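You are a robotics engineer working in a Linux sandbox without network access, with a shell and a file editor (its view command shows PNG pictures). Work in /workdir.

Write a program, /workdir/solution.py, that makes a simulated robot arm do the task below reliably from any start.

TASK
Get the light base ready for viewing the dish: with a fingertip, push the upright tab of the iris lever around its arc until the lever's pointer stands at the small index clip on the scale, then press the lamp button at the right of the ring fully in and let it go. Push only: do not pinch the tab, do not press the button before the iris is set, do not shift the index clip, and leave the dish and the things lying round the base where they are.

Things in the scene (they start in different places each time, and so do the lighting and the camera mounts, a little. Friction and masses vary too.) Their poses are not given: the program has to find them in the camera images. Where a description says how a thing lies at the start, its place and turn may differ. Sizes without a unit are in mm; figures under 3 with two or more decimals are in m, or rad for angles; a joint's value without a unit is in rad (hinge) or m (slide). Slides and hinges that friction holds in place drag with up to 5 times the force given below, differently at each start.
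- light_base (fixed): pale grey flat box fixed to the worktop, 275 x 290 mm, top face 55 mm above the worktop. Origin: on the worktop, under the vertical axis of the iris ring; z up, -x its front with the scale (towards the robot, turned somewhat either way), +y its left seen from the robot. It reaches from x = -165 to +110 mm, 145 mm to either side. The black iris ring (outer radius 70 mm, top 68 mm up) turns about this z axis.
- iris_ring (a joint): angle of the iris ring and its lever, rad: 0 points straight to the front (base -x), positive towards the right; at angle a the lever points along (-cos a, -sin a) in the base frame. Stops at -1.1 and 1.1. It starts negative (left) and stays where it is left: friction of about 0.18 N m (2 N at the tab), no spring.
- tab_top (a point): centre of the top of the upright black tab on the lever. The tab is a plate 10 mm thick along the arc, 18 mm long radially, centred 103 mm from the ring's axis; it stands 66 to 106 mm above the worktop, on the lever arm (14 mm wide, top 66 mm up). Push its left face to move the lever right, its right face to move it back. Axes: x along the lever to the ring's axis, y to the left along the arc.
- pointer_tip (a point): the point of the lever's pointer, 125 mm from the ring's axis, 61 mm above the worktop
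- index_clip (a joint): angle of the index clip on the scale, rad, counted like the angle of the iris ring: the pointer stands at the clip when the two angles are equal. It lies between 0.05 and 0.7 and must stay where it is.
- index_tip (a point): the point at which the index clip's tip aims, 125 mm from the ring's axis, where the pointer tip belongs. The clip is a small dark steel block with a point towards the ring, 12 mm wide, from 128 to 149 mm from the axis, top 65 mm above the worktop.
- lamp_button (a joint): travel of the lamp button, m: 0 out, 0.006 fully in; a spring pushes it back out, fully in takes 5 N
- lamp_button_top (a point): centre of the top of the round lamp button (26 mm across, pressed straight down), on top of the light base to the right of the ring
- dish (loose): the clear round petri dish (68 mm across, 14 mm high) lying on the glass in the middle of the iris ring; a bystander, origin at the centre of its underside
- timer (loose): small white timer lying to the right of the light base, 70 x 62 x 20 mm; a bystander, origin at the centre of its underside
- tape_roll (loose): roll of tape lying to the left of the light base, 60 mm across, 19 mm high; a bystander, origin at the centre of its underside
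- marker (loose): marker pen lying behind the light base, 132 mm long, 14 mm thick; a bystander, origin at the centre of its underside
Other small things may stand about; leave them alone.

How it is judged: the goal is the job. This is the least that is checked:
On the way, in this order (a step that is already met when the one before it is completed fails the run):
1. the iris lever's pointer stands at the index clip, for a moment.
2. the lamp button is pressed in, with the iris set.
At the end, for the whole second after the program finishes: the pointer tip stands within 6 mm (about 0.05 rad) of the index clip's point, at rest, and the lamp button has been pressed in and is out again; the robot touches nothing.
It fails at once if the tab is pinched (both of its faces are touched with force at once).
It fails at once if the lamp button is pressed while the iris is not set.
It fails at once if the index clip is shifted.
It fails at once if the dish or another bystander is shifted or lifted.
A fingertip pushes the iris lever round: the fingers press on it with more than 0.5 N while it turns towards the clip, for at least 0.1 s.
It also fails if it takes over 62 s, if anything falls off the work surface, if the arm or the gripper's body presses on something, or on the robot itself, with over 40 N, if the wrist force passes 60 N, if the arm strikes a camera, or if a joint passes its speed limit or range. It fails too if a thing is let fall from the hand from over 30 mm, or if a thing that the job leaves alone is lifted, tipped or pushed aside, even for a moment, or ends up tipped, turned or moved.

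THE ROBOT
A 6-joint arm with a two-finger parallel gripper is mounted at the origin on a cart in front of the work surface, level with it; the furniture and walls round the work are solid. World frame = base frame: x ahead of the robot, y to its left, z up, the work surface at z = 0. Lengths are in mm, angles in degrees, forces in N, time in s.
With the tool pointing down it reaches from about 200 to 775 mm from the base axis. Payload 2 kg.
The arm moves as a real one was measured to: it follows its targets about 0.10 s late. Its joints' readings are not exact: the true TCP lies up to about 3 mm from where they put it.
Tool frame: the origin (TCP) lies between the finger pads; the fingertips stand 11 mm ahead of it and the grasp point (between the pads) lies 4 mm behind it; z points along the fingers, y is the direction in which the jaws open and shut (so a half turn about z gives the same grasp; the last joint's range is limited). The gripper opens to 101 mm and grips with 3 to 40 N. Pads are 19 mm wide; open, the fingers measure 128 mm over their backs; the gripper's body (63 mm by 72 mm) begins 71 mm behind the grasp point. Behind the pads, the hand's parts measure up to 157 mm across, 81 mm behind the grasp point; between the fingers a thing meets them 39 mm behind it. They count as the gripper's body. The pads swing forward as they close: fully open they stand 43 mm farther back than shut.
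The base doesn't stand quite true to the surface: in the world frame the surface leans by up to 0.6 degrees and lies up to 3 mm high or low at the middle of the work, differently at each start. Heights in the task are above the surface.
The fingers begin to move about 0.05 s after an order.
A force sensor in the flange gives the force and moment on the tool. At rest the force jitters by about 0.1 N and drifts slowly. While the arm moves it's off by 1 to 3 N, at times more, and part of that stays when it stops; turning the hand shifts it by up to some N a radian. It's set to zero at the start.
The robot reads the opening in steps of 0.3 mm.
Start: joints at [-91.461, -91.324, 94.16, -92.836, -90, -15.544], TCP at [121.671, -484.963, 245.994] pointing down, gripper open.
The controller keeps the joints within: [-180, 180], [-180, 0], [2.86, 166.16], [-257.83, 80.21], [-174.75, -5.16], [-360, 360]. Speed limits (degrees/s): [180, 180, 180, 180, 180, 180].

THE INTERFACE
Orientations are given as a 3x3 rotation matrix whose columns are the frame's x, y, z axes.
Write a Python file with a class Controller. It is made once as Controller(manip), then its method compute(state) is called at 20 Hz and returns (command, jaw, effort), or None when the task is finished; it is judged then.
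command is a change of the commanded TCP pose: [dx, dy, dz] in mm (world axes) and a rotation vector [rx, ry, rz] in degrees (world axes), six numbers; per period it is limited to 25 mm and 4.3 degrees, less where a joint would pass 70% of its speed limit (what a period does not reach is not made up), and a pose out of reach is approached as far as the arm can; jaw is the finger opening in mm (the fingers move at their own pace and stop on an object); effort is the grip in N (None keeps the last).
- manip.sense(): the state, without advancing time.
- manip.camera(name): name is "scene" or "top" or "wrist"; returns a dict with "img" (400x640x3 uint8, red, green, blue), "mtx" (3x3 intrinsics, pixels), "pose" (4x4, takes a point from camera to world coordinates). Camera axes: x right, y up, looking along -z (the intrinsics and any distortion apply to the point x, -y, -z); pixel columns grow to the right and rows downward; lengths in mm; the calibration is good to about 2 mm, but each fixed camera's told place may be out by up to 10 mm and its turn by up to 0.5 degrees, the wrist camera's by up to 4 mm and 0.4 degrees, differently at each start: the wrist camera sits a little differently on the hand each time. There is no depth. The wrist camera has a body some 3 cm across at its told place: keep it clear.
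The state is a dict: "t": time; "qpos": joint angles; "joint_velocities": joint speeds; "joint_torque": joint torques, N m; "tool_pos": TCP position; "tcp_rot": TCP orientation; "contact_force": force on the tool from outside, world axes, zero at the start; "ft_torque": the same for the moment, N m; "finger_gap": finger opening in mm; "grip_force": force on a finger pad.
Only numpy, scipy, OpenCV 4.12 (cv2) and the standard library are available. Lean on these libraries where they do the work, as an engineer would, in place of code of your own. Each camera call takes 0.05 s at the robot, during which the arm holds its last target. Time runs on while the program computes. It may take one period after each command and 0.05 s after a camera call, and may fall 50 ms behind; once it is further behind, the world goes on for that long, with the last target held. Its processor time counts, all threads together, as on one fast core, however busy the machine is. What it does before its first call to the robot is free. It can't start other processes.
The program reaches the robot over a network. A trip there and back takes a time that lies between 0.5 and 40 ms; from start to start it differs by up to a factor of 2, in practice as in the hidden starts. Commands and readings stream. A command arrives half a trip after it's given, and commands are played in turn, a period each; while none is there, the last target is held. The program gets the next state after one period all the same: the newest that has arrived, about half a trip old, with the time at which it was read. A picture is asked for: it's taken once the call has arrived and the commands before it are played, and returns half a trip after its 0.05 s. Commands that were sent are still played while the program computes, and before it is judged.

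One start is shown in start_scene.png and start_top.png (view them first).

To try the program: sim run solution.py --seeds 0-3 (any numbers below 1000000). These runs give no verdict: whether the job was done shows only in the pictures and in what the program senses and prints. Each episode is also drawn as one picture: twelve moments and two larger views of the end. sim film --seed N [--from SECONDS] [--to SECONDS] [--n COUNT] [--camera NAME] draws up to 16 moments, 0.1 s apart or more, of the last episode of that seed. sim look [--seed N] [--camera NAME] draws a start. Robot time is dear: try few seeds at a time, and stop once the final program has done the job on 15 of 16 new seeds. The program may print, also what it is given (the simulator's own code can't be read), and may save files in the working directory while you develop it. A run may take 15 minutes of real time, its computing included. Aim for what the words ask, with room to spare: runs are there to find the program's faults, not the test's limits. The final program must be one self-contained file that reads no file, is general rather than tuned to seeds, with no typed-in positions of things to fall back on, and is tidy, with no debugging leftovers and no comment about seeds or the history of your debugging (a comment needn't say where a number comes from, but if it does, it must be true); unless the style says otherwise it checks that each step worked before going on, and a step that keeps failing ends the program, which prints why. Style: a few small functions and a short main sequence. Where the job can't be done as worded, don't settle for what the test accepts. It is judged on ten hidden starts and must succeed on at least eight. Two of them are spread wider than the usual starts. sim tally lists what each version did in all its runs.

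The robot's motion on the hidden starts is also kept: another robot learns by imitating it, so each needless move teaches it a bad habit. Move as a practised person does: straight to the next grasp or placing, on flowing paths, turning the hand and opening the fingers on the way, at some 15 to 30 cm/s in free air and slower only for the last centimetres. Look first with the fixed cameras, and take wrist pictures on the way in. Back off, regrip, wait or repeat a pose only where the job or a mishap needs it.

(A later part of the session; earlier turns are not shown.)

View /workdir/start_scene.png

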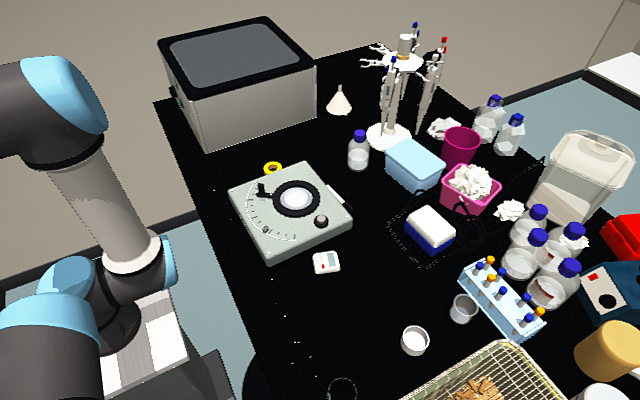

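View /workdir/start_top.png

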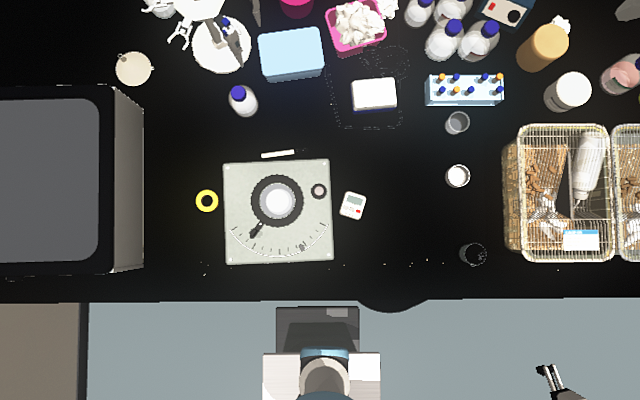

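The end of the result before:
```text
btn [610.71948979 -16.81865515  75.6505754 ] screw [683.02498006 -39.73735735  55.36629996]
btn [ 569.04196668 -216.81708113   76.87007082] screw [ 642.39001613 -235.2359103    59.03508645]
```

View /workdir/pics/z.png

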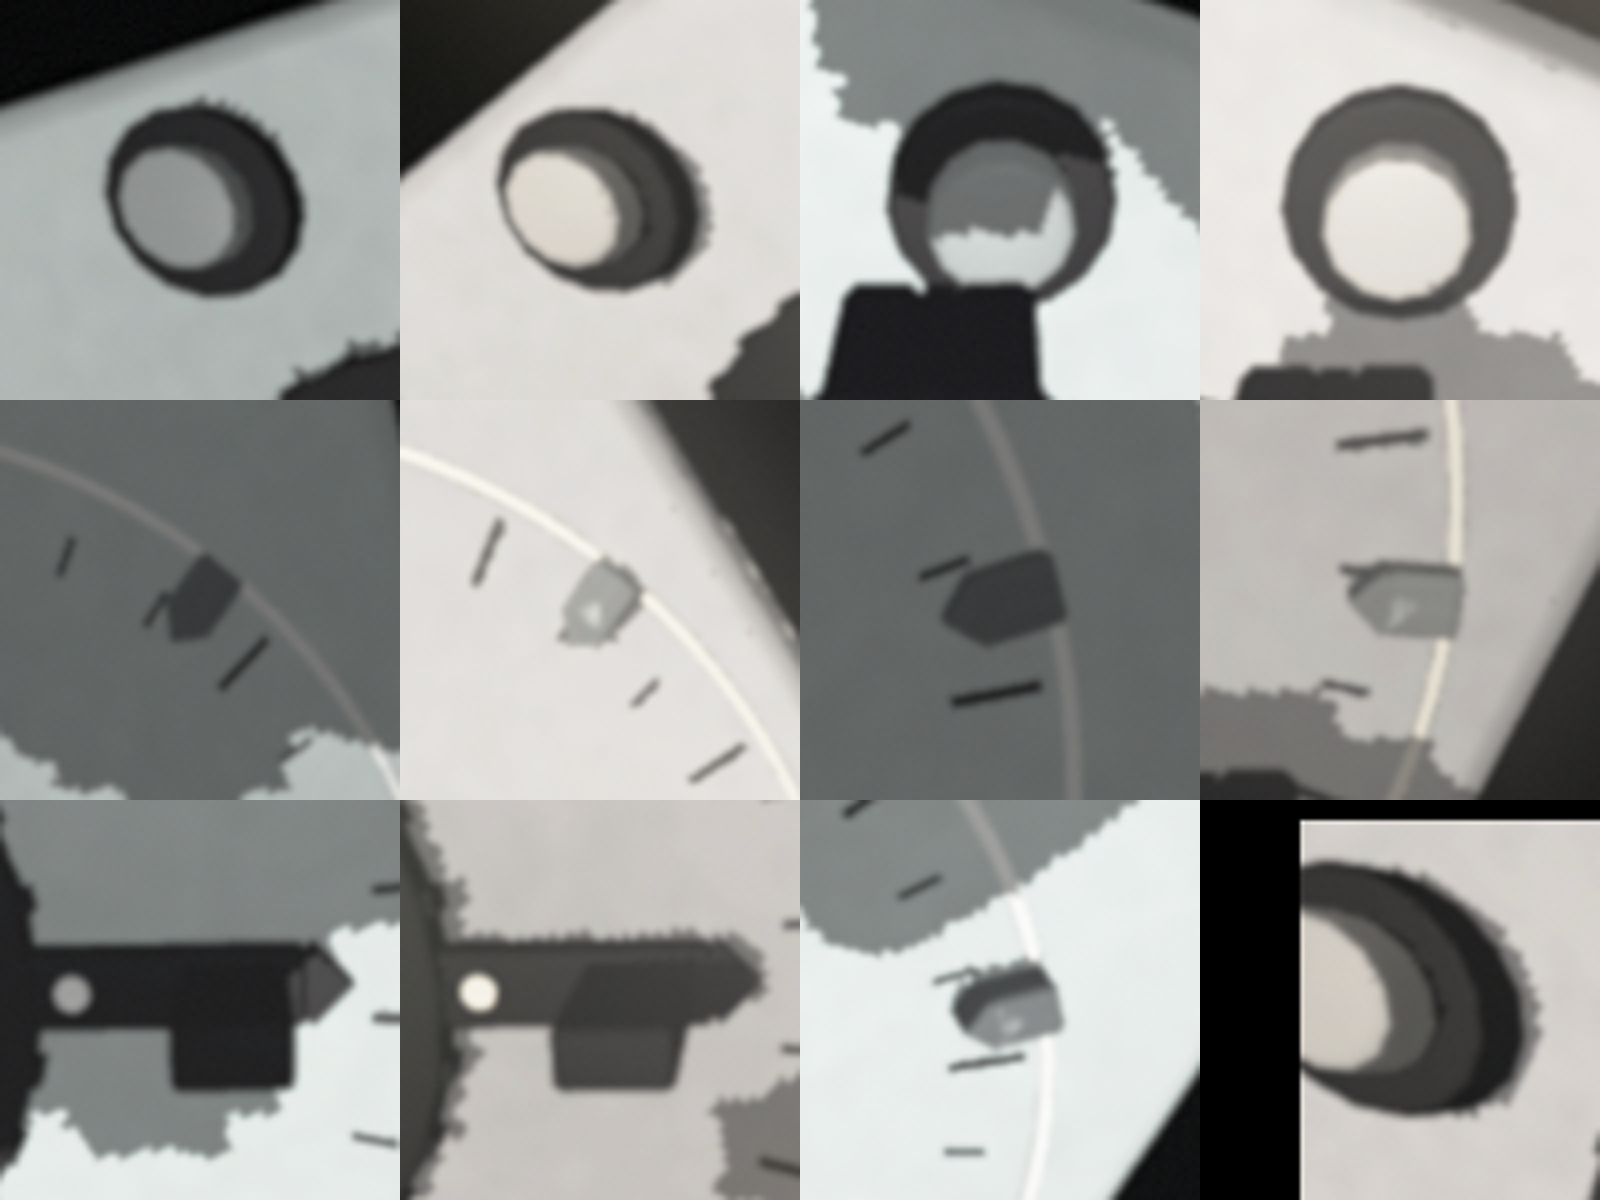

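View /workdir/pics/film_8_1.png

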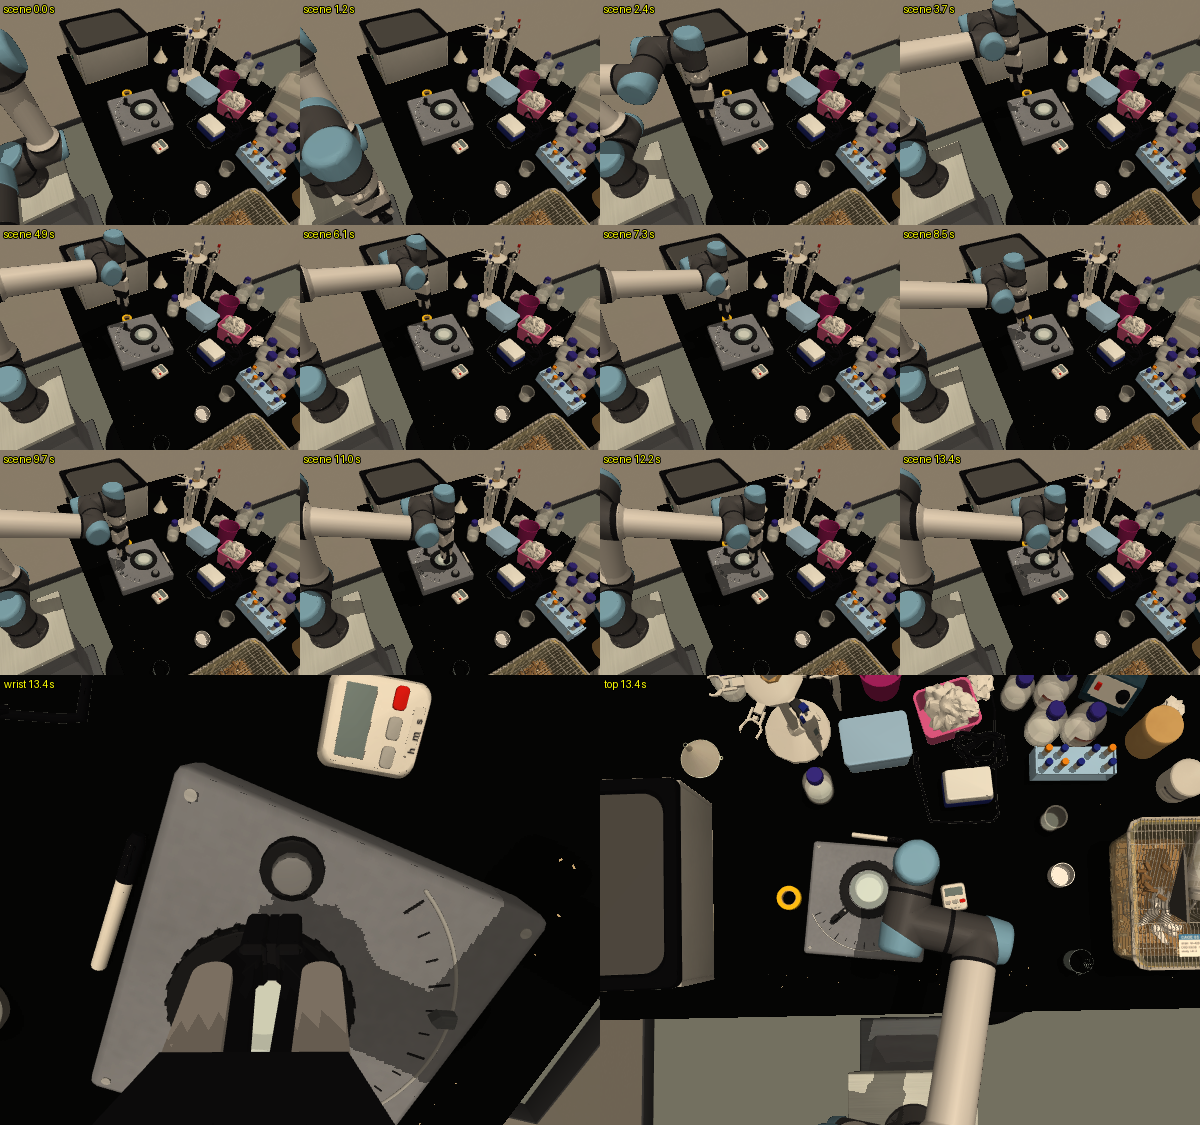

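```bash
cd /workdir; cat > solution.py <<'E'
"""Push the iris lever round to the index clip, then press the lamp button.

The fixed cameras find the light base; the wrist camera refines that on the way
in and measures pointer against clip during the push. The fingers stay shut and
point down, with the wrist camera ahead of the push.

Lengths are in mm. A bearing is an angle about the ring's axis, in rad, counted
like the iris angle but from the world's -x axis. A hand pose is
(x, y, z of the fingertips, heading of the tool's x axis).
"""
from dataclasses import dataclass
from itertools import zip_longest

import cv2
import numpy as np
from scipy.ndimage import map_coordinates
from scipy.optimize import least_squares
from scipy.signal.windows import tukey

PERIOD = 0.05
TIP_AHEAD = 11.0                # fingertips ahead of the TCP
HAND_IN_VIEW = np.s_[210:, 195:415]     # the shut fingers in the wrist picture

PLATE_Z, RING_Z, BEZEL_Z, BUTTON_Z = 55.0, 68.0, 65.0, 75.0
RING_RADII, BEZEL_RADII = (49.0, 70.0), (13.0, 21.0)
TAB_RADIUS, POINTER_RADIUS = 103.0, 125.0
BUTTON_TRAVEL = 6.0
BEARINGS = np.arange(-2.0, 1.7, 0.003)

PUSH_Z, CLEAR_Z, HOVER_Z = 88.0, 128.0, 165.0   # fingertip heights
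TOUCH = (5.0 + 9.5) / TAB_RADIUS    # hand to lever in contact: half a tab, half a pad
STANDOFF = 13.0 / TAB_RADIUS        # room left when coming down beside the tab
LAST_BIT = 12.0 / TAB_RADIUS        # end of the push, made slowly after a look
SHORT_OK, PAST_OK = 2.0, 3.5        # accepted pointer error
FAST, PUSHING, SLOW = 280.0, 110.0, 35.0        # mm/s
TURN_RATE = 1.0                     # rad/s
PRESS_FORCE, BUMP_FORCE = 9.0, 15.0
TRIES = 3


class StepFailed(Exception):
    """A step did not have the effect it should have had."""


# ---------------------------------------------------------------- seeing

def outward(bearing):
    return -np.stack([np.cos(bearing), np.sin(bearing)], axis=-1)


def rightward(bearing):
    return outward(bearing + np.pi / 2)


class View:
    """A picture that is read at world points; what it cannot see reads NaN."""

    def __init__(self, manip, name):
        shot = manip.camera(name)
        self.name, self.mtx, self.pose = name, shot["mtx"], shot["pose"]
        self.image = np.log(cv2.cvtColor(shot["img"], cv2.COLOR_RGB2GRAY) + np.float32(20))
        if name == "wrist":
            self.image[HAND_IN_VIEW] = np.nan

    def read(self, xy, z):
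        points = np.stack(np.broadcast_arrays(xy[..., 0], xy[..., 1], z), axis=-1)
        to_pixels = self.pose[:3, :3] * [1, -1, -1] @ self.mtx.T
        u, v, w = np.moveaxis((points - self.pose[:3, 3]) @ to_pixels, -1, 0)
        return map_coordinates(self.image, [v / w, u / w], order=1, cval=np.nan)

    def edge(self, xy, normal, low, high, depths):
        """How much brighter it is outside an upright wall's outline than inside."""
        faces_camera = np.sum((self.pose[:2, 3] - xy) * normal, axis=-1) > 0
        z = np.where(faces_camera, low, high)
        steps = [self.read(xy + d * normal, z) - self.read(xy - d * normal, z) for d in depths]
        return np.nan_to_num(np.mean(steps, axis=0))


def find_annulus(view, near, reach, radii, z, cell):
    """Centre of the dark annulus on pale ground that lies within reach of a point."""
    half = int((radii[1] + 0.7 * (radii[1] - radii[0])) / cell)
    radius = np.hypot(*np.mgrid[-half:half + 1, -half:half + 1]) * cell
    template = np.float32((radius < radii[0]) | (radius > radii[1]))
    span = int(reach / cell) + half
    grid = near + cell * np.moveaxis(np.mgrid[-span:span + 1, -span:span + 1], 0, -1)
    plan = view.read(grid, z)
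    plan = np.nan_to_num(plan, nan=np.nanmean(plan))
    _, score, _, (col, row) = cv2.minMaxLoc(cv2.matchTemplate(plan, template, cv2.TM_CCOEFF_NORMED))
    if score < 0.45:
        raise StepFailed(f"no {2 * radii[1]:.0f} mm ring in the {view.name} picture")
    return grid[row + half, col + half]


def find_ring(view, near, reach):
    """The ring's axis, from a circle fitted to its outer wall."""
    rough = find_annulus(view, near, reach, RING_RADII, RING_Z, cell=3.0)
    rays = outward(np.linspace(0, 2 * np.pi, 90, endpoint=False))[:, None]
    walls = rough + rays * (RING_RADII[1] + np.arange(-8, 8, 0.4))[:, None]
    contrast = view.edge(walls, rays, PLATE_Z, RING_Z, depths=(0.7, 1.5))
    found = walls[np.arange(len(walls)), contrast.argmax(axis=1)][contrast.max(axis=1) > 0.15]
    if len(found) < 40:
        raise StepFailed(f"the ring's outline is unclear in the {view.name} picture")
    fit = least_squares(lambda c: np.linalg.norm(found - c[:2], axis=1) - c[2],
                        [*rough, RING_RADII[1]], loss="cauchy")
    return fit.x[:2]


def find_front(view, centre):
    """Bearing of the base's front, from the two side edges of its top."""
    bearings = np.arange(-0.8, 0.8, 0.01)
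    out, right = outward(bearings)[:, None], rightward(bearings)[:, None]
    spine = centre + out * np.linspace(-100, 155, 30)[:, None]
    contrast = sum(view.edge(spine + 145 * n, n, PLATE_Z, PLATE_Z, (2, 5)) for n in (right, -right))
    return bearings[contrast.mean(axis=1).argmin()]


def bar_scores(view, centre, radii, width, low, high, depths):
    """For each of BEARINGS, how well a dark radial bar fits there with both its sides."""
    out, right = outward(BEARINGS)[:, None], rightward(BEARINGS)[:, None]
    spine = centre + out * np.linspace(*radii, 7)[:, None]
    sides = [view.edge(spine + width / 2 * n, n, low, high, depths).mean(axis=1) for n in (right, -right)]
    return np.sqrt(np.prod(np.maximum(sides, 0), axis=0))


def best_bearing(scores, low, high, least, what):
    scores = scores * ((BEARINGS > low) & (BEARINGS < high))
    if scores.max() < least:
        raise StepFailed(f"cannot make out the {what}")
    close = np.abs(BEARINGS - BEARINGS[scores.argmax()]) < 0.05
    return np.average(BEARINGS, weights=close * np.maximum(scores - 0.7 * scores.max(), 0))


@dataclass
class LightBase:
    """What is known of the light base so far."""
    centre: np.ndarray
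    front: float
    button: np.ndarray          # from the ring's axis
    lever: float = np.nan
    clip: float = np.nan
    clip_scores: np.ndarray = 0.0

    def see_lever(self, view):
        scores = bar_scores(view, self.centre, (76, 92), 14, 59, 66, depths=(0.7, 1.5, 2.5))
        self.lever = best_bearing(scores, self.front - 1.2, self.front + 1.2, 0.15, "lever")

    def see_clip(self, view, centre, weight):
        """The clip is shiny and faint in some light, so all views of it are pooled."""
        scores = bar_scores(view, centre, (136, 147), 12, 57, 65, depths=(0.7, 1.5, 2.5))
        self.clip_scores = self.clip_scores + weight * scores
        self.clip = best_bearing(self.clip_scores, self.front - 0.05, self.front + 0.8, 0.05, "index clip")

    def look(self, manip):
        view = View(manip, "wrist")
        self.centre = find_ring(view, self.centre, reach=35)
        self.see_clip(view, self.centre, weight=2)
        return view

    def shortfall(self):
        return (self.clip - self.lever) * POINTER_RADIUS


def survey(manip):
    """Find the light base and its parts with the fixed cameras."""
    top, scene = View(manip, "top"), View(manip, "scene")
    centre = find_ring(top, top.pose[:2, 3], reach=400)
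    front = find_front(top, centre)
    button = find_annulus(top, centre + 110 * rightward(front), 40, BEZEL_RADII, BEZEL_Z, cell=1.0)
    base = LightBase(centre, front, button - centre)
    base.see_lever(top)
    base.see_clip(scene, find_ring(scene, centre, reach=45), weight=1)
    base.see_clip(top, centre, weight=1)
    return base
E
cat > t1.py <<'E'
import pickle,glob,time,numpy as np,cv2,solution as S
class M:
    def __init__(s,d): s.d=d
    def camera(s,n): return s.d[n]
def pk(v,c,b,lev=False):
    sc=S.bar_scores(v,c,(136,147),12,57,65,(0.7,1.5,2.5))*((S.BEARINGS>b.front-.05)&(S.BEARINGS<b.front+.8))
    if sc.max()==0: return 'none'
    a=S.best_bearing(sc,-9,9,0,''); return '%.3f (%.2f/%.2f)'%(a,sc.max(),sc[abs(S.BEARINGS-a)>.08].max())
if __name__=='__main__':
  np.set_printoptions(precision=1,suppress=True)
  for f in sorted(glob.glob('data/g_*')):
    m=M(pickle.load(open(f,'rb')));t=time.process_time();b=S.survey(m);t=time.process_time()-t
    sv=S.View(m,'scene');c=S.find_ring(sv,b.centre,45)
    print('%.3f'%t,b.centre,c-b.centre,'front %.2f lever %.3f clip %.3f'%(b.front,b.lever,b.clip),'btn %.1f %.1f'%(b.button@S.outward(b.front),b.button@S.rightward(b.front)),pk(S.View(m,'top'),b.centre,b),pk(sv,c,b))
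  for f in sorted(glob.glob('data/e_*')):
    e=pickle.load(open(f,'rb'));tv=S.View(M(e),'top');c=S.find_ring(tv,e['c'],30);b=S.LightBase(c,S.find_front(tv,c),0);b.see_lever(tv);print(c,b.lever,pk(tv,c,b))
    for l in e['log'][:4]:
        t=time.process_time();v=b.look(M({'wrist':l['cam']}))
        try:b.see_lever(v)
        except Exception as x: print(x)
        print('  %.3f'%(time.process_time()-t),b.centre,'%.3f'%b.lever,pk(v,b.centre,b))
E
OMP_NUM_THREADS=1 OPENBLAS_NUM_THREADS=1 python3 t1.py
```

```text
0.051 [605.5  16.7] [-12.4   5.2] front -0.15 lever -0.741 clip 0.390 btn -21.5 111.8 0.391 (0.37/0.03) 0.388 (0.40/0.05)
0.042 [ 558.6 -103.6] [-4.7  3.7] front -0.05 lever -0.503 clip 0.606 btn -21.1 111.9 0.601 (0.40/0.04) 0.610 (0.42/0.03)
0.038 [ 538.3 -106.3] [-2.3  4.9] front -0.25 lever -1.147 clip 0.089 btn -21.1 111.8 0.083 (0.41/0.07) 0.093 (0.57/0.14)
0.041 [593.  109.9] [ 11.  -12.3] front -0.10 lever -0.865 clip 0.228 btn -20.2 111.0 0.227 (0.24/0.07) 0.228 (0.34/0.12)
0.038 [562.2  -9.4] [ 1.4 -3.4] front -0.12 lever -1.042 clip 0.190 btn -20.3 111.6 0.184 (0.31/0.09) 0.195 (0.58/0.10)
0.039 [535.2 111.4] [0.8 2.5] front 0.25 lever -0.337 clip 0.554 btn -20.4 111.1 0.549 (0.43/0.06) 0.558 (0.49/0.08)
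[ 558.7 -103.6] -0.5020961513512835 0.600 (0.40/0.04)
cannot make out the lever
  0.017 [ 554.4 -102.3] -0.502 0.610 (0.35/0.04)
  0.016 [ 554.6 -102.8] -0.500 -0.065 (0.04/0.03)
  0.016 [ 554.5 -102.7] -0.500 -0.063 (0.03/0.00)
cannot make out the lever
  0.016 [ 552.6 -101.9] -0.500 0.612 (0.39/0.06)
[593.1 109.9] -0.8643653181957255 0.227 (0.24/0.07)
  0.017 [601.8  95.8] -0.852 0.224 (0.25/0.02)
  0.015 [601.9  96. ] -0.862 none
  0.016 [601.7  96. ] -0.864 none
cannot make out the lever
  0.018 [600.9  98.4] -0.864 0.224 (0.30/0.01)
```

```bash
cd /workdir; python3 - <<'E'
s=open('solution.py').read()
s=s.replace("TURN_RATE = 1.0                     # rad/s\nPRESS_FORCE, BUMP_FORCE = 9.0, 15.0\n","ACCEL = 600.0                       # mm/s^2\nTOUCH_FORCE, PRESS_FORCE, BUMP_FORCE, JAM_FORCE = 1.5, 9.0, 15.0, 35.0\n")
s+='''

# ---------------------------------------------------------------- moving

class Arm:
    """Plays smooth strokes; strokes that overlap add up to one flowing path."""

    def __init__(self, state):
        self.state = state
        x_axis = state["tcp_rot"][:, 0]
        self.target = np.append(state["tool_pos"] - [0, 0, TIP_AHEAD], np.arctan2(x_axis[1], x_axis[0]))
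        self.steps = []         # changes of pose still to be sent, one per period

    def goal(self):
        return self.target + sum(self.steps)

    def stroke(self, path, speed):
        """Add a move shaped like path(0..1), starting now."""
        length = np.linalg.norm(np.diff(path(np.linspace(0, 1, 20))[:, :3], axis=0), axis=1).sum()
        ramp = np.clip(np.sqrt(length / ACCEL), 0.15, 0.5)
        duration = max(length / speed, ramp) + ramp
        pace = tukey(round(duration / PERIOD) + 1, 2 * ramp / duration)[:-1]
        steps = np.diff(path(np.cumsum(pace) / pace.sum()), axis=0)
        self.steps = [a + b for a, b in zip_longest(self.steps, steps, fillvalue=0)]

    def go(self, pose, speed=FAST):
        change = pose - self.goal()
        self.stroke(lambda s: np.outer(s, change), speed)

    def go_height(self, z, speed=FAST):
        x, y, _, heading = self.goal()
        self.go(np.array([x, y, z, heading]), speed)

    def sweep(self, angle, speed):
        """Carry the hand round the ring, turning it with the lever."""
        start = self.goal()[3] + np.pi / 2
        self.stroke(lambda s: at_tab(np.zeros(2), start + s * angle, 0), speed)

    def send(self, step):
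        self.target = self.target + step
        return np.array([*step[:3], 0, 0, np.degrees(step[3])]), 0.0, 20.0

    def play(self, leave=0.0, guard=True):
        """Send the strokes until `leave` seconds of them are left."""
        while len(self.steps) > round(leave / PERIOD):
            force = self.state["contact_force"]
            if guard and (force[2] > BUMP_FORCE or np.linalg.norm(force) > JAM_FORCE):
                raise StepFailed(f"the hand ran into something, force {force.round(1)} N")
            yield self.send(self.steps.pop(0))

    def settle(self):
        yield from self.play()
        for _ in range(3):
            yield self.send(np.zeros(4))

    def rise(self, leave=0.0):
        """Drop all strokes and lift the fingertips clear of the tab."""
        self.steps = []
        self.go_height(max(CLEAR_Z, self.target[2]))
        yield from self.play(leave, guard=False)


def at_tab(centre, bearing, z):
    """The hand pose that touches the tab's left face with the lever at a bearing."""
    xy = centre + TAB_RADIUS * (outward(bearing) - TOUCH * rightward(bearing))
    return np.stack(np.broadcast_arrays(xy[..., 0], xy[..., 1], z, bearing - np.pi / 2), axis=-1)


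# ---------------------------------------------------------------- the job

def reach_tab(manip, arm, base):
    """Come down left of the tab, correcting the aim with a picture on the way."""
    arm.go(at_tab(base.centre, base.lever - STANDOFF, HOVER_Z))
    yield from arm.play(leave=0.25)
    base.see_lever(base.look(manip))
    arm.go(at_tab(base.centre, base.lever - STANDOFF, HOVER_Z))
    arm.go_height(PUSH_Z)
    yield from arm.play(leave=0.15)


def push_to_clip(manip, arm, base):
    """Push most of the way, then finish by what the wrist camera shows is left."""
    arm.sweep(max(base.clip - base.lever - LAST_BIT, 0) + STANDOFF, PUSHING)
    yield from arm.play(leave=0.15)
    for look in range(TRIES + 1):
        view = base.look(manip)
        base.see_lever(view)
        if base.shortfall() < -PAST_OK:
            raise StepFailed(f"the pointer is {-base.shortfall():.1f} mm past the clip")
        if base.shortfall() < SHORT_OK and not arm.steps:
            return
        hand_then = np.arctan2(-view.pose[1, 0], -view.pose[0, 0])
        under_way = arm.goal()[3] + np.pi / 2 - hand_then
        arm.sweep(base.clip - base.lever - under_way, SLOW)
        yield from arm.settle()
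    raise StepFailed(f"the pointer stays {base.shortfall():.1f} mm short of the clip")


def push_back(arm, base):
    """After an overshoot, push the tab's right face until the lever is short of the clip."""
    start, lever = base.lever + 2 * TOUCH + STANDOFF, base.clip - 1.5 * LAST_BIT
    arm.go(at_tab(base.centre, start, CLEAR_Z))
    yield from arm.play(leave=0.1)
    arm.go_height(PUSH_Z)
    yield from arm.play(leave=0.15)
    arm.sweep(lever + 2 * TOUCH - start, SLOW)
    yield from arm.play()
    base.lever = lever
    yield from leave_tab(arm, side=1)


def leave_tab(arm, side):
    """Ease off the tab's face (side -1: left, 1: right) while lifting clear of it."""
    arm.sweep(side * STANDOFF / 2, PUSHING)
    yield from arm.play(leave=0.2)
    arm.go_height(CLEAR_Z)
    yield from arm.play(leave=0.15)


def set_iris(manip, arm, base):
    if base.shortfall() < 0:
        yield from push_back(arm, base)
    yield from reach_tab(manip, arm, base)
    yield from push_to_clip(manip, arm, base)
    print(f"iris set: clip minus pointer {base.shortfall():+.1f} mm")
    yield from leave_tab(arm, side=-1)


def press_button(manip, arm, base):
    """Press down until the button has given way and then meets its stop."""
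    arm.go(np.array([*base.centre + base.button, CLEAR_Z, arm.goal()[3]]))
    yield from arm.play(leave=0.35)
    arm.go_height(BUTTON_Z + 8)
    yield from arm.play(leave=0.1)
    zero, touch_z = arm.state["contact_force"][2], None
    while (force := arm.state["contact_force"][2] - zero) < PRESS_FORCE:
        if arm.target[2] < BUTTON_Z - BUTTON_TRAVEL - 10:
            raise StepFailed("the fingers did not meet the button")
        if touch_z is None and force > TOUCH_FORCE:
            touch_z = arm.state["tool_pos"][2]
        speed = 20.0 if touch_z is None else 7.0
        yield arm.send(np.array([0, 0, -speed * PERIOD, 0]) + (arm.steps.pop(0) if arm.steps else 0))
    travel = 0.0 if touch_z is None else touch_z - arm.state["tool_pos"][2]
    if travel < BUTTON_TRAVEL / 2:
        raise StepFailed(f"the button gave only {travel:.1f} mm")
    print(f"button pressed: {travel:.1f} mm, {force:.1f} N")
    yield arm.send(np.zeros(4))
    yield from arm.rise()


def attempt(step, manip, arm, base):
    """Run a step; after a failure lift the hand clear and try again."""
    for _ in range(TRIES):
        try:
            return (yield from step(manip, arm, base))
        except StepFailed as failure:
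            print(f"{step.__name__}: {failure}")
            yield from arm.rise()
    raise StepFailed(f"{step.__name__} failed {TRIES} times")


def job(manip, arm):
    try:
        base = survey(manip)
        yield from attempt(set_iris, manip, arm, base)
        yield from attempt(press_button, manip, arm, base)
    except StepFailed as failure:
        print(f"giving up: {failure}")


class Controller:
    def __init__(self, manip):
        self.arm = Arm(manip.sense())
        self.job = job(manip, self.arm)

    def compute(self, state):
        self.arm.state = state
        return next(self.job, None)
'''
open('solution.py','w').write(s)
E
cat > devtail.py <<'E'

import pickle,time
_C=Controller
_sl=LightBase.see_lever
def _see(self,v):
    _sl(self,v)
    sc=bar_scores(v,self.centre,(136,147),12,57,65,(0.7,1.5,2.5))*(abs(BEARINGS-self.clip)<.1) if getattr(self,'clip',0)==self.clip else np.zeros(1)
    own=best_bearing(sc,-9,9,0,'') if sc.max()>0 else np.nan
    print(v.name,self.centre.round(1),'lever %.3f clip %.3f own %.3f (%.2f) hand %.3f'%(self.lever,self.clip,own,sc.max(),np.arctan2(-v.pose[1,0],-v.pose[0,0])))
LightBase.see_lever=_see
class _M:
    def __init__(s,m): s.m=m; s.pics=[]
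    def sense(s): return s.m.sense()
    def camera(s,n):
        c=s.m.camera(n); s.pics.append((n,c)); return c
class Controller(_C):
    def __init__(s,m):
        s.mm=_M(m); super().__init__(s.mm); s.log=[]
    def compute(s,st):
        r=super().compute(st); s.log.append((st,s.arm.target.copy()))
        if r is None:
            s.mm.camera('wrist')
            n='data/r_%d.pkl'%time.time_ns(); print(n); pickle.dump((s.log,s.mm.pics),open(n,'wb'))
        return r
E
cat solution.py devtail.py > dev.py; sim run dev.py --seeds 0-1
```

```text
seed 0: ran (9.47 s)
  peaks (forces smoothed over 0.04 s; joint_speed as a share of its limit): {'wrist_N': 16.15, 'joint_speed': 0.41}
  printed:
    top [ 558.6 -103.6] lever -0.503 clip nan own nan (0.00) hand 1.571
    wrist [ 554.8 -102.8] lever -0.495 clip 0.608 own 0.609 (0.45) hand -0.573
    wrist [ 552.9 -102. ] lever 0.402 clip 0.609 own 0.610 (0.39) hand 0.411
    wrist [ 552.2 -101.9] lever 0.615 clip 0.610 own 0.613 (0.39) hand 0.616
    iris set: clip minus pointer -0.6 mm
    button pressed: 5.8 mm, 11.9 N
    data/r_1799213888216785893.pkl
seed 1: ran (10.31 s)
  peaks (forces smoothed over 0.04 s; joint_speed as a share of its limit): {'wrist_N': 16.21, 'joint_speed': 0.39}
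  printed:
    top [593.  109.9] lever -0.865 clip nan own nan (0.00) hand 1.552
    wrist [601.5  95.3] lever -0.862 clip 0.228 own 0.228 (0.27) hand -0.934
    wrist [601.   97.2] lever 0.042 clip 0.226 own 0.225 (0.29) hand 0.033
    wrist [600.9  97.5] lever 0.228 clip 0.225 own 0.222 (0.32) hand 0.217
    iris set: clip minus pointer -0.4 mm
    button pressed: 5.4 mm, 12.0 N
    data/r_1799213889146029658.pkl
seed 0 drawn, picture: /workdir/pics/film_10_0.png
seed 1 drawn, picture: /workdir/pics/film_10_1.png
2 run
```

```bash
cd /workdir; cat > pl.py <<'E'
import pickle,glob,sys,cv2,numpy as np
np.set_printoptions(precision=1,suppress=True,linewidth=150)
F=sorted(glob.glob('data/r_*'))[-int(sys.argv[1]):]
rows=[]
for f in F:
    log,pics=pickle.load(open(f,'rb'))
    W=[c['img'] for n,c in pics if n=='wrist']
    rows.append(np.hstack([cv2.resize(W[0],(480,300)),cv2.resize(W[1][120:260,240:440],(428,300),interpolation=2),cv2.resize(W[-2][120:260,240:440],(428,300),interpolation=2),cv2.resize(W[-1],(480,300))]))
cv2.imwrite('pics/r.png',np.vstack(rows)[...,::-1])
if len(sys.argv)>2:
  for (a,ta),(b,tb) in zip(log,log[1:]):
    if b['t']>2.6: print('%.2f'%b['t'],b['tool_pos']-[0,0,11],'tz %.1f v %.0f'%(tb[2],np.linalg.norm(b['tool_pos']-a['tool_pos'])/max(b['t']-a['t'],1e-3)),b['contact_force'])
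E
python3 pl.py 2 v
```

View /workdir/pics/r.png

View /workdir/pics/film_10_1.png

```text
2.65 [449.8  43.8 181.4] tz 177.7 v 280 [-6.2 -0.7  1.2]
2.70 [457.2  55.7 180.2] tz 176.5 v 281 [-6.9 -2.5  1.2]
2.75 [464.5  67.5 179. ] tz 175.3 v 280 [-7.1 -1.6  1.9]
2.80 [471.9  79.4 177.8] tz 174.1 v 281 [-7.6 -1.6  1.7]
2.85 [479.2  91.3 176.6] tz 172.9 v 281 [-6.6 -1.2  0.1]
2.90 [486.6 103.2 175.4] tz 171.6 v 281 [-8.3 -0.4 -0. ]
2.95 [494.  115.1 174.2] tz 170.4 v 281 [-9.5 -1.6  0.3]
3.00 [501.3 126.9 173. ] tz 169.3 v 281 [-9.3 -1.3 -0.3]
3.05 [508.7 138.8 171.8] tz 168.2 v 280 [-8.3 -2.5 -1.3]
3.10 [516.  150.6 170.6] tz 167.2 v 277 [-8.1 -0.8 -0.4]
3.15 [522.9 161.9 169.4] tz 166.4 v 267 [-7.5 -0.1  0.8]
3.20 [529.3 172.3 168.3] tz 165.3 v 246 [-6.4  0.2 -1.7]
3.31 [538.4 187.4 166.5] tz 162.8 v 164 [-8.9  0.6 -0.4]
3.36 [541.2 191.2 165.9] tz 158.3 v 95 [-10.3   0.1  -0.1]
3.41 [544.8 194.2 164.5] tz 151.4 v 97 [-8.   0.4  1. ]
3.46 [548.5 195.2 161.7] tz 142.5 v 96 [-8.7  0.5  1.6]
3.51 [551.9 194.2 156.8] tz 132.0 v 121 [-9.5  0.5  1.3]
3.56 [554.6 192.3 149.9] tz 121.0 v 153 [-8.8 -0.6  0.4]
3.61 [556.2 190.7 141.1] tz 110.5 v 181 [-8.1 -0.3 -0.8]
3.66 [556.9 189.8 131.1] tz 101.6 v 202 [-8.7 -0.4 -1. ]
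3.71 [557.1 189.5 120.6] tz 94.9 v 209 [-8.4 -0.1 -0.6]
3.76 [557.  189.3 110.7] tz 90.6 v 198 [-7.7  0.2 -1.4]
3.81 [556.9 189.3 102.3] tz 88.5 v 169 [-8.5 -0.4 -1. ]
3.86 [556.7 189.2  95.9] tz 88.0 v 128 [-8.8  0.1 -1.4]
3.91 [556.3 189.   91.6] tz 88.0 v 86 [-9.4  0.  -0.9]
3.96 [555.6 188.7  89.3] tz 88.0 v 49 [-8.8  0.2 -1.5]
4.01 [554.3 188.   88.4] tz 88.0 v 35 [-8.5  0.7 -1.1]
4.06 [552.3 186.9  88. ] tz 88.0 v 47 [-7.1  0.6 -0.1]
4.11 [549.5 185.3  87.9] tz 88.0 v 64 [-6.8  0.2 -0.3]
4.16 [546.  183.2  88. ] tz 88.0 v 81 [-0.6  5.  -2.2]
4.21 [542.6 181.   88.1] tz 88.0 v 81 [ 1.   4.4 -5.3]
4.26 [538.6 178.1  88.1] tz 88.0 v 100 [ 0.3  3.9 -4.1]
4.31 [534.5 174.8  88.1] tz 88.0 v 105 [ 1.5  5.  -4.5]
4.36 [530.5 171.2  88.2] tz 88.0 v 107 [ 1.5  5.3 -1.9]
4.41 [526.7 167.5  88.2] tz 88.0 v 107 [-0.5  6.3 -1.3]
4.46 [523.  163.5  88.2] tz 88.0 v 108 [-0.1  6.3 -2. ]
4.51 [519.6 159.4  88.2] tz 88.0 v 108 [ 0.1  7.2 -1.5]
4.56 [516.4 155.   88.2] tz 88.0 v 107 [ 0.9  6.6 -0.5]
4.61 [513.5 150.5  88.3] tz 88.0 v 108 [ 1.1  6.8 -0.1]
4.66 [510.7 145.9  88.3] tz 88.0 v 108 [ 1.2  6.6 -0.8]
4.71 [508.3 141.1  88.3] tz 88.0 v 107 [ 1.1  5.6 -0.4]
4.76 [506.  136.2  88.3] tz 88.0 v 108 [0.5 6.8 0.6]
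4.81 [504.1 131.2  88.3] tz 88.0 v 108 [-0.1  8.1  1.5]
4.86 [502.4 126.1  88.3] tz 88.0 v 108 [0.4 9.1 1.3]
4.91 [501.  121.   88.3] tz 88.0 v 106 [-0.2  8.1  1. ]
4.96 [499.9 116.   88.3] tz 88.0 v 102 [-1.   7.2  1.4]
5.01 [499.1 111.4  88.3] tz 88.0 v 93 [-0.1  8.5  2.3]
5.06 [498.5 107.5  88.3] tz 88.0 v 80 [-0.5  8.7  1.9]
5.16 [498.1 102.6  88.3] tz 88.0 v 49 [1.6 8.1 2.4]
5.21 [498.  101.2  88.3] tz 88.0 v 29 [2.  9.3 2.1]
5.26 [498.   99.5  88.3] tz 88.0 v 34 [ 1.5 10.1  1.3]
5.31 [497.9  97.6  88.4] tz 88.0 v 37 [1.2 9.4 2.6]
5.36 [497.9  95.7  88.3] tz 88.0 v 38 [1.8 8.6 2.6]
5.41 [497.9  93.9  88.3] tz 88.0 v 36 [1.4 9.  1.8]
5.46 [498.   92.1  88.3] tz 88.0 v 36 [2.  9.4 2.5]
5.51 [498.1  90.4  88.3] tz 88.0 v 32 [2.2 9.4 2.8]
5.56 [498.1  89.3  88.3] tz 88.0 v 23 [3.1 9.4 2.9]
5.61 [498.2  88.7  88.3] tz 88.0 v 11 [2.  9.8 2.5]
5.66 [498.2  88.5  88.3] tz 88.0 v 4 [1.9 9.7 2.6]
5.76 [498.2  88.4  88.3] tz 88.8 v 1 [1.9 9.6 2.4]
5.81 [498.2  88.6  88.3] tz 91.5 v 4 [2.3 7.1 1.5]
5.86 [497.9  89.   88.6] tz 96.8 v 10 [ 0.3  0.1 -0.7]
5.91 [497.5  90.   89.8] tz 104.0 v 33 [-1.   0.7 -1.6]
5.96 [497.3  91.6  92.9] tz 112.0 v 70 [-1.2 -0.2 -2. ]
6.01 [497.3  92.8  98.1] tz 119.2 v 107 [-0.7  0.1 -0.7]
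6.06 [497.4  93.4 104.9] tz 124.5 v 136 [ 0.  -0.8  0.5]
6.11 [497.5  93.6 112.1] tz 127.2 v 145 [-0.8  1.   0. ]
6.16 [497.8  93.6 118.6] tz 128.0 v 131 [0.1 0.3 0. ]
6.21 [498.4  93.1 123.5] tz 128.0 v 98 [-1.2  0.6  1.3]
6.26 [499.7  91.9 126.3] tz 128.0 v 66 [-1.1  1.   1. ]
6.31 [502.   89.7 127.5] tz 128.0 v 69 [-1.1  0.4 -0.1]
6.36 [505.7  86.1 127.9] tz 128.0 v 103 [-1.6  1.2 -0.4]
6.41 [510.9  81.1 128.1] tz 128.0 v 145 [-1.   1.4  0.9]
6.46 [517.6  74.6 128.2] tz 128.0 v 186 [-1.3  0.4 -0.8]
6.51 [525.7  66.9 128.2] tz 128.0 v 223 [-0.7 -0.2 -0.2]
6.56 [534.7  58.2 128.2] tz 128.0 v 252 [-1.3  1.1  0.4]
6.61 [544.4  48.8 128.2] tz 128.0 v 269 [-1.4  0.3 -1.3]
6.66 [554.4  39.2 128.2] tz 128.0 v 278 [-1.4 -1.2 -0.4]
6.71 [564.4  29.5 128.2] tz 127.4 v 278 [-2.4 -2.8  2.1]
6.76 [574.   20.1 128.1] tz 125.0 v 269 [ 0.1 -0.7  0.9]
6.81 [583.   11.4 127.8] tz 120.3 v 250 [-0.6  0.2 -1.4]
6.86 [591.    3.7 126.6] tz 113.5 v 223 [0.5 0.6 0.5]
6.91 [597.5  -2.7 123.7] tz 105.5 v 191 [-1.  -0.9  0.3]
6.96 [602.5  -7.6 118.9] tz 97.5 v 171 [-1.6  0.1  1.2]
7.01 [606.  -11.1 112.4] tz 90.7 v 164 [-0.8 -1.1  0.3]
7.06 [608.1 -13.2 104.9] tz 86.0 v 162 [ 0.1 -1.  -0.4]
7.11 [609.2 -14.3  97.5] tz 82.6 v 150 [-0.7  1.1  0.2]
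7.16 [609.6 -14.7  91.3] tz 81.0 v 125 [-1.   1.1 -0.9]
7.21 [609.7 -14.8  86.6] tz 80.0 v 94 [-1.  -0.5 -1.1]
7.26 [609.7 -14.9  83.3] tz 79.0 v 65 [-0.7 -0.7 -0.7]
7.31 [609.8 -14.9  81.4] tz 78.0 v 39 [-0.8 -0.5  0.4]
7.36 [609.9 -14.9  80.1] tz 77.0 v 26 [-1.3 -0.5  0.6]
7.41 [609.9 -14.9  79. ] tz 76.0 v 22 [-0.7 -0.8  0.5]
7.46 [609.9 -14.9  77.9] tz 75.0 v 21 [-0.5 -0.4  0.8]
7.51 [609.9 -14.9  77. ] tz 74.0 v 20 [-0.9 -0.6  0.7]
7.56 [610.  -14.9  76. ] tz 73.0 v 20 [-0.7 -0.5  0.1]
7.61 [610.  -14.9  75. ] tz 72.0 v 20 [-0.7 -0.1 -0. ]
7.66 [610.  -14.9  74. ] tz 71.7 v 19 [-1.7 -0.5  2.5]
7.71 [610.  -14.9  73.1] tz 71.3 v 18 [-1.   0.   2.6]
7.76 [610.  -14.9  72.4] tz 71.0 v 15 [-1.2 -0.7  3.4]
7.81 [610.  -14.9  71.9] tz 70.6 v 9 [-1.4  0.2  3.6]
7.86 [610.  -14.9  71.5] tz 70.3 v 8 [-1.6 -0.1  3.5]
7.91 [610.  -14.9  71.2] tz 69.9 v 7 [-1.7 -0.1  3.8]
7.96 [610.  -14.9  70.8] tz 69.6 v 7 [-1.8 -0.1  3.8]
8.01 [610.  -14.9  70.5] tz 69.2 v 7 [-2.1  0.1  4.4]
8.06 [610.  -14.9  70.1] tz 68.9 v 7 [-2.5  0.5  4.7]
8.11 [610.  -14.9  69.8] tz 68.5 v 7 [-2.2  0.   4.7]
8.16 [610.  -14.9  69.5] tz 68.2 v 7 [-1.9  0.4  4.7]
8.21 [610.  -14.9  69.1] tz 67.8 v 7 [-2.5  0.5  4.7]
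8.26 [610.  -14.9  68.8] tz 67.5 v 7 [-3.2  0.2  7.1]
8.31 [610.1 -14.9  68.7] tz 67.5 v 3 [-5.2  1.1 12.3]
8.36 [610.1 -14.9  68.6] tz 68.0 v 2 [-6.3  0.9 15.4]
8.41 [610.2 -14.9  68.6] tz 70.0 v 1 [-6.9  1.3 16. ]
8.46 [610.1 -14.9  68.7] tz 74.1 v 3 [-5.2  0.6 10.5]
8.51 [609.9 -14.9  69.3] tz 80.4 v 12 [-1.9 -0.3  3.9]
8.56 [609.9 -14.9  71.5] tz 88.5 v 44 [-1.2 -0.   1.9]
8.61 [609.9 -14.9  75.7] tz 97.7 v 83 [-0.5  0.7 -1.6]
8.66 [609.8 -14.9  81.7] tz 106.9 v 121 [-1.4 -0.  -1.8]
8.71 [609.8 -14.9  89.5] tz 115.0 v 155 [-0.4 -0.7 -1.2]
8.76 [609.9 -14.9  98.2] tz 121.4 v 175 [ 0.4 -0.4 -0.5]
8.81 [610.1 -15.  106.8] tz 125.5 v 173 [ 0.3 -0.7  0.2]
8.86 [610.2 -15.  114.5] tz 127.5 v 154 [-0.7 -1.3  1.1]
8.91 [610.2 -15.  120.5] tz 128.0 v 120 [-1.6 -0.8 -0.4]
8.96 [610.2 -15.  124.5] tz 128.0 v 80 [-1.1 -0.1  0.3]
```

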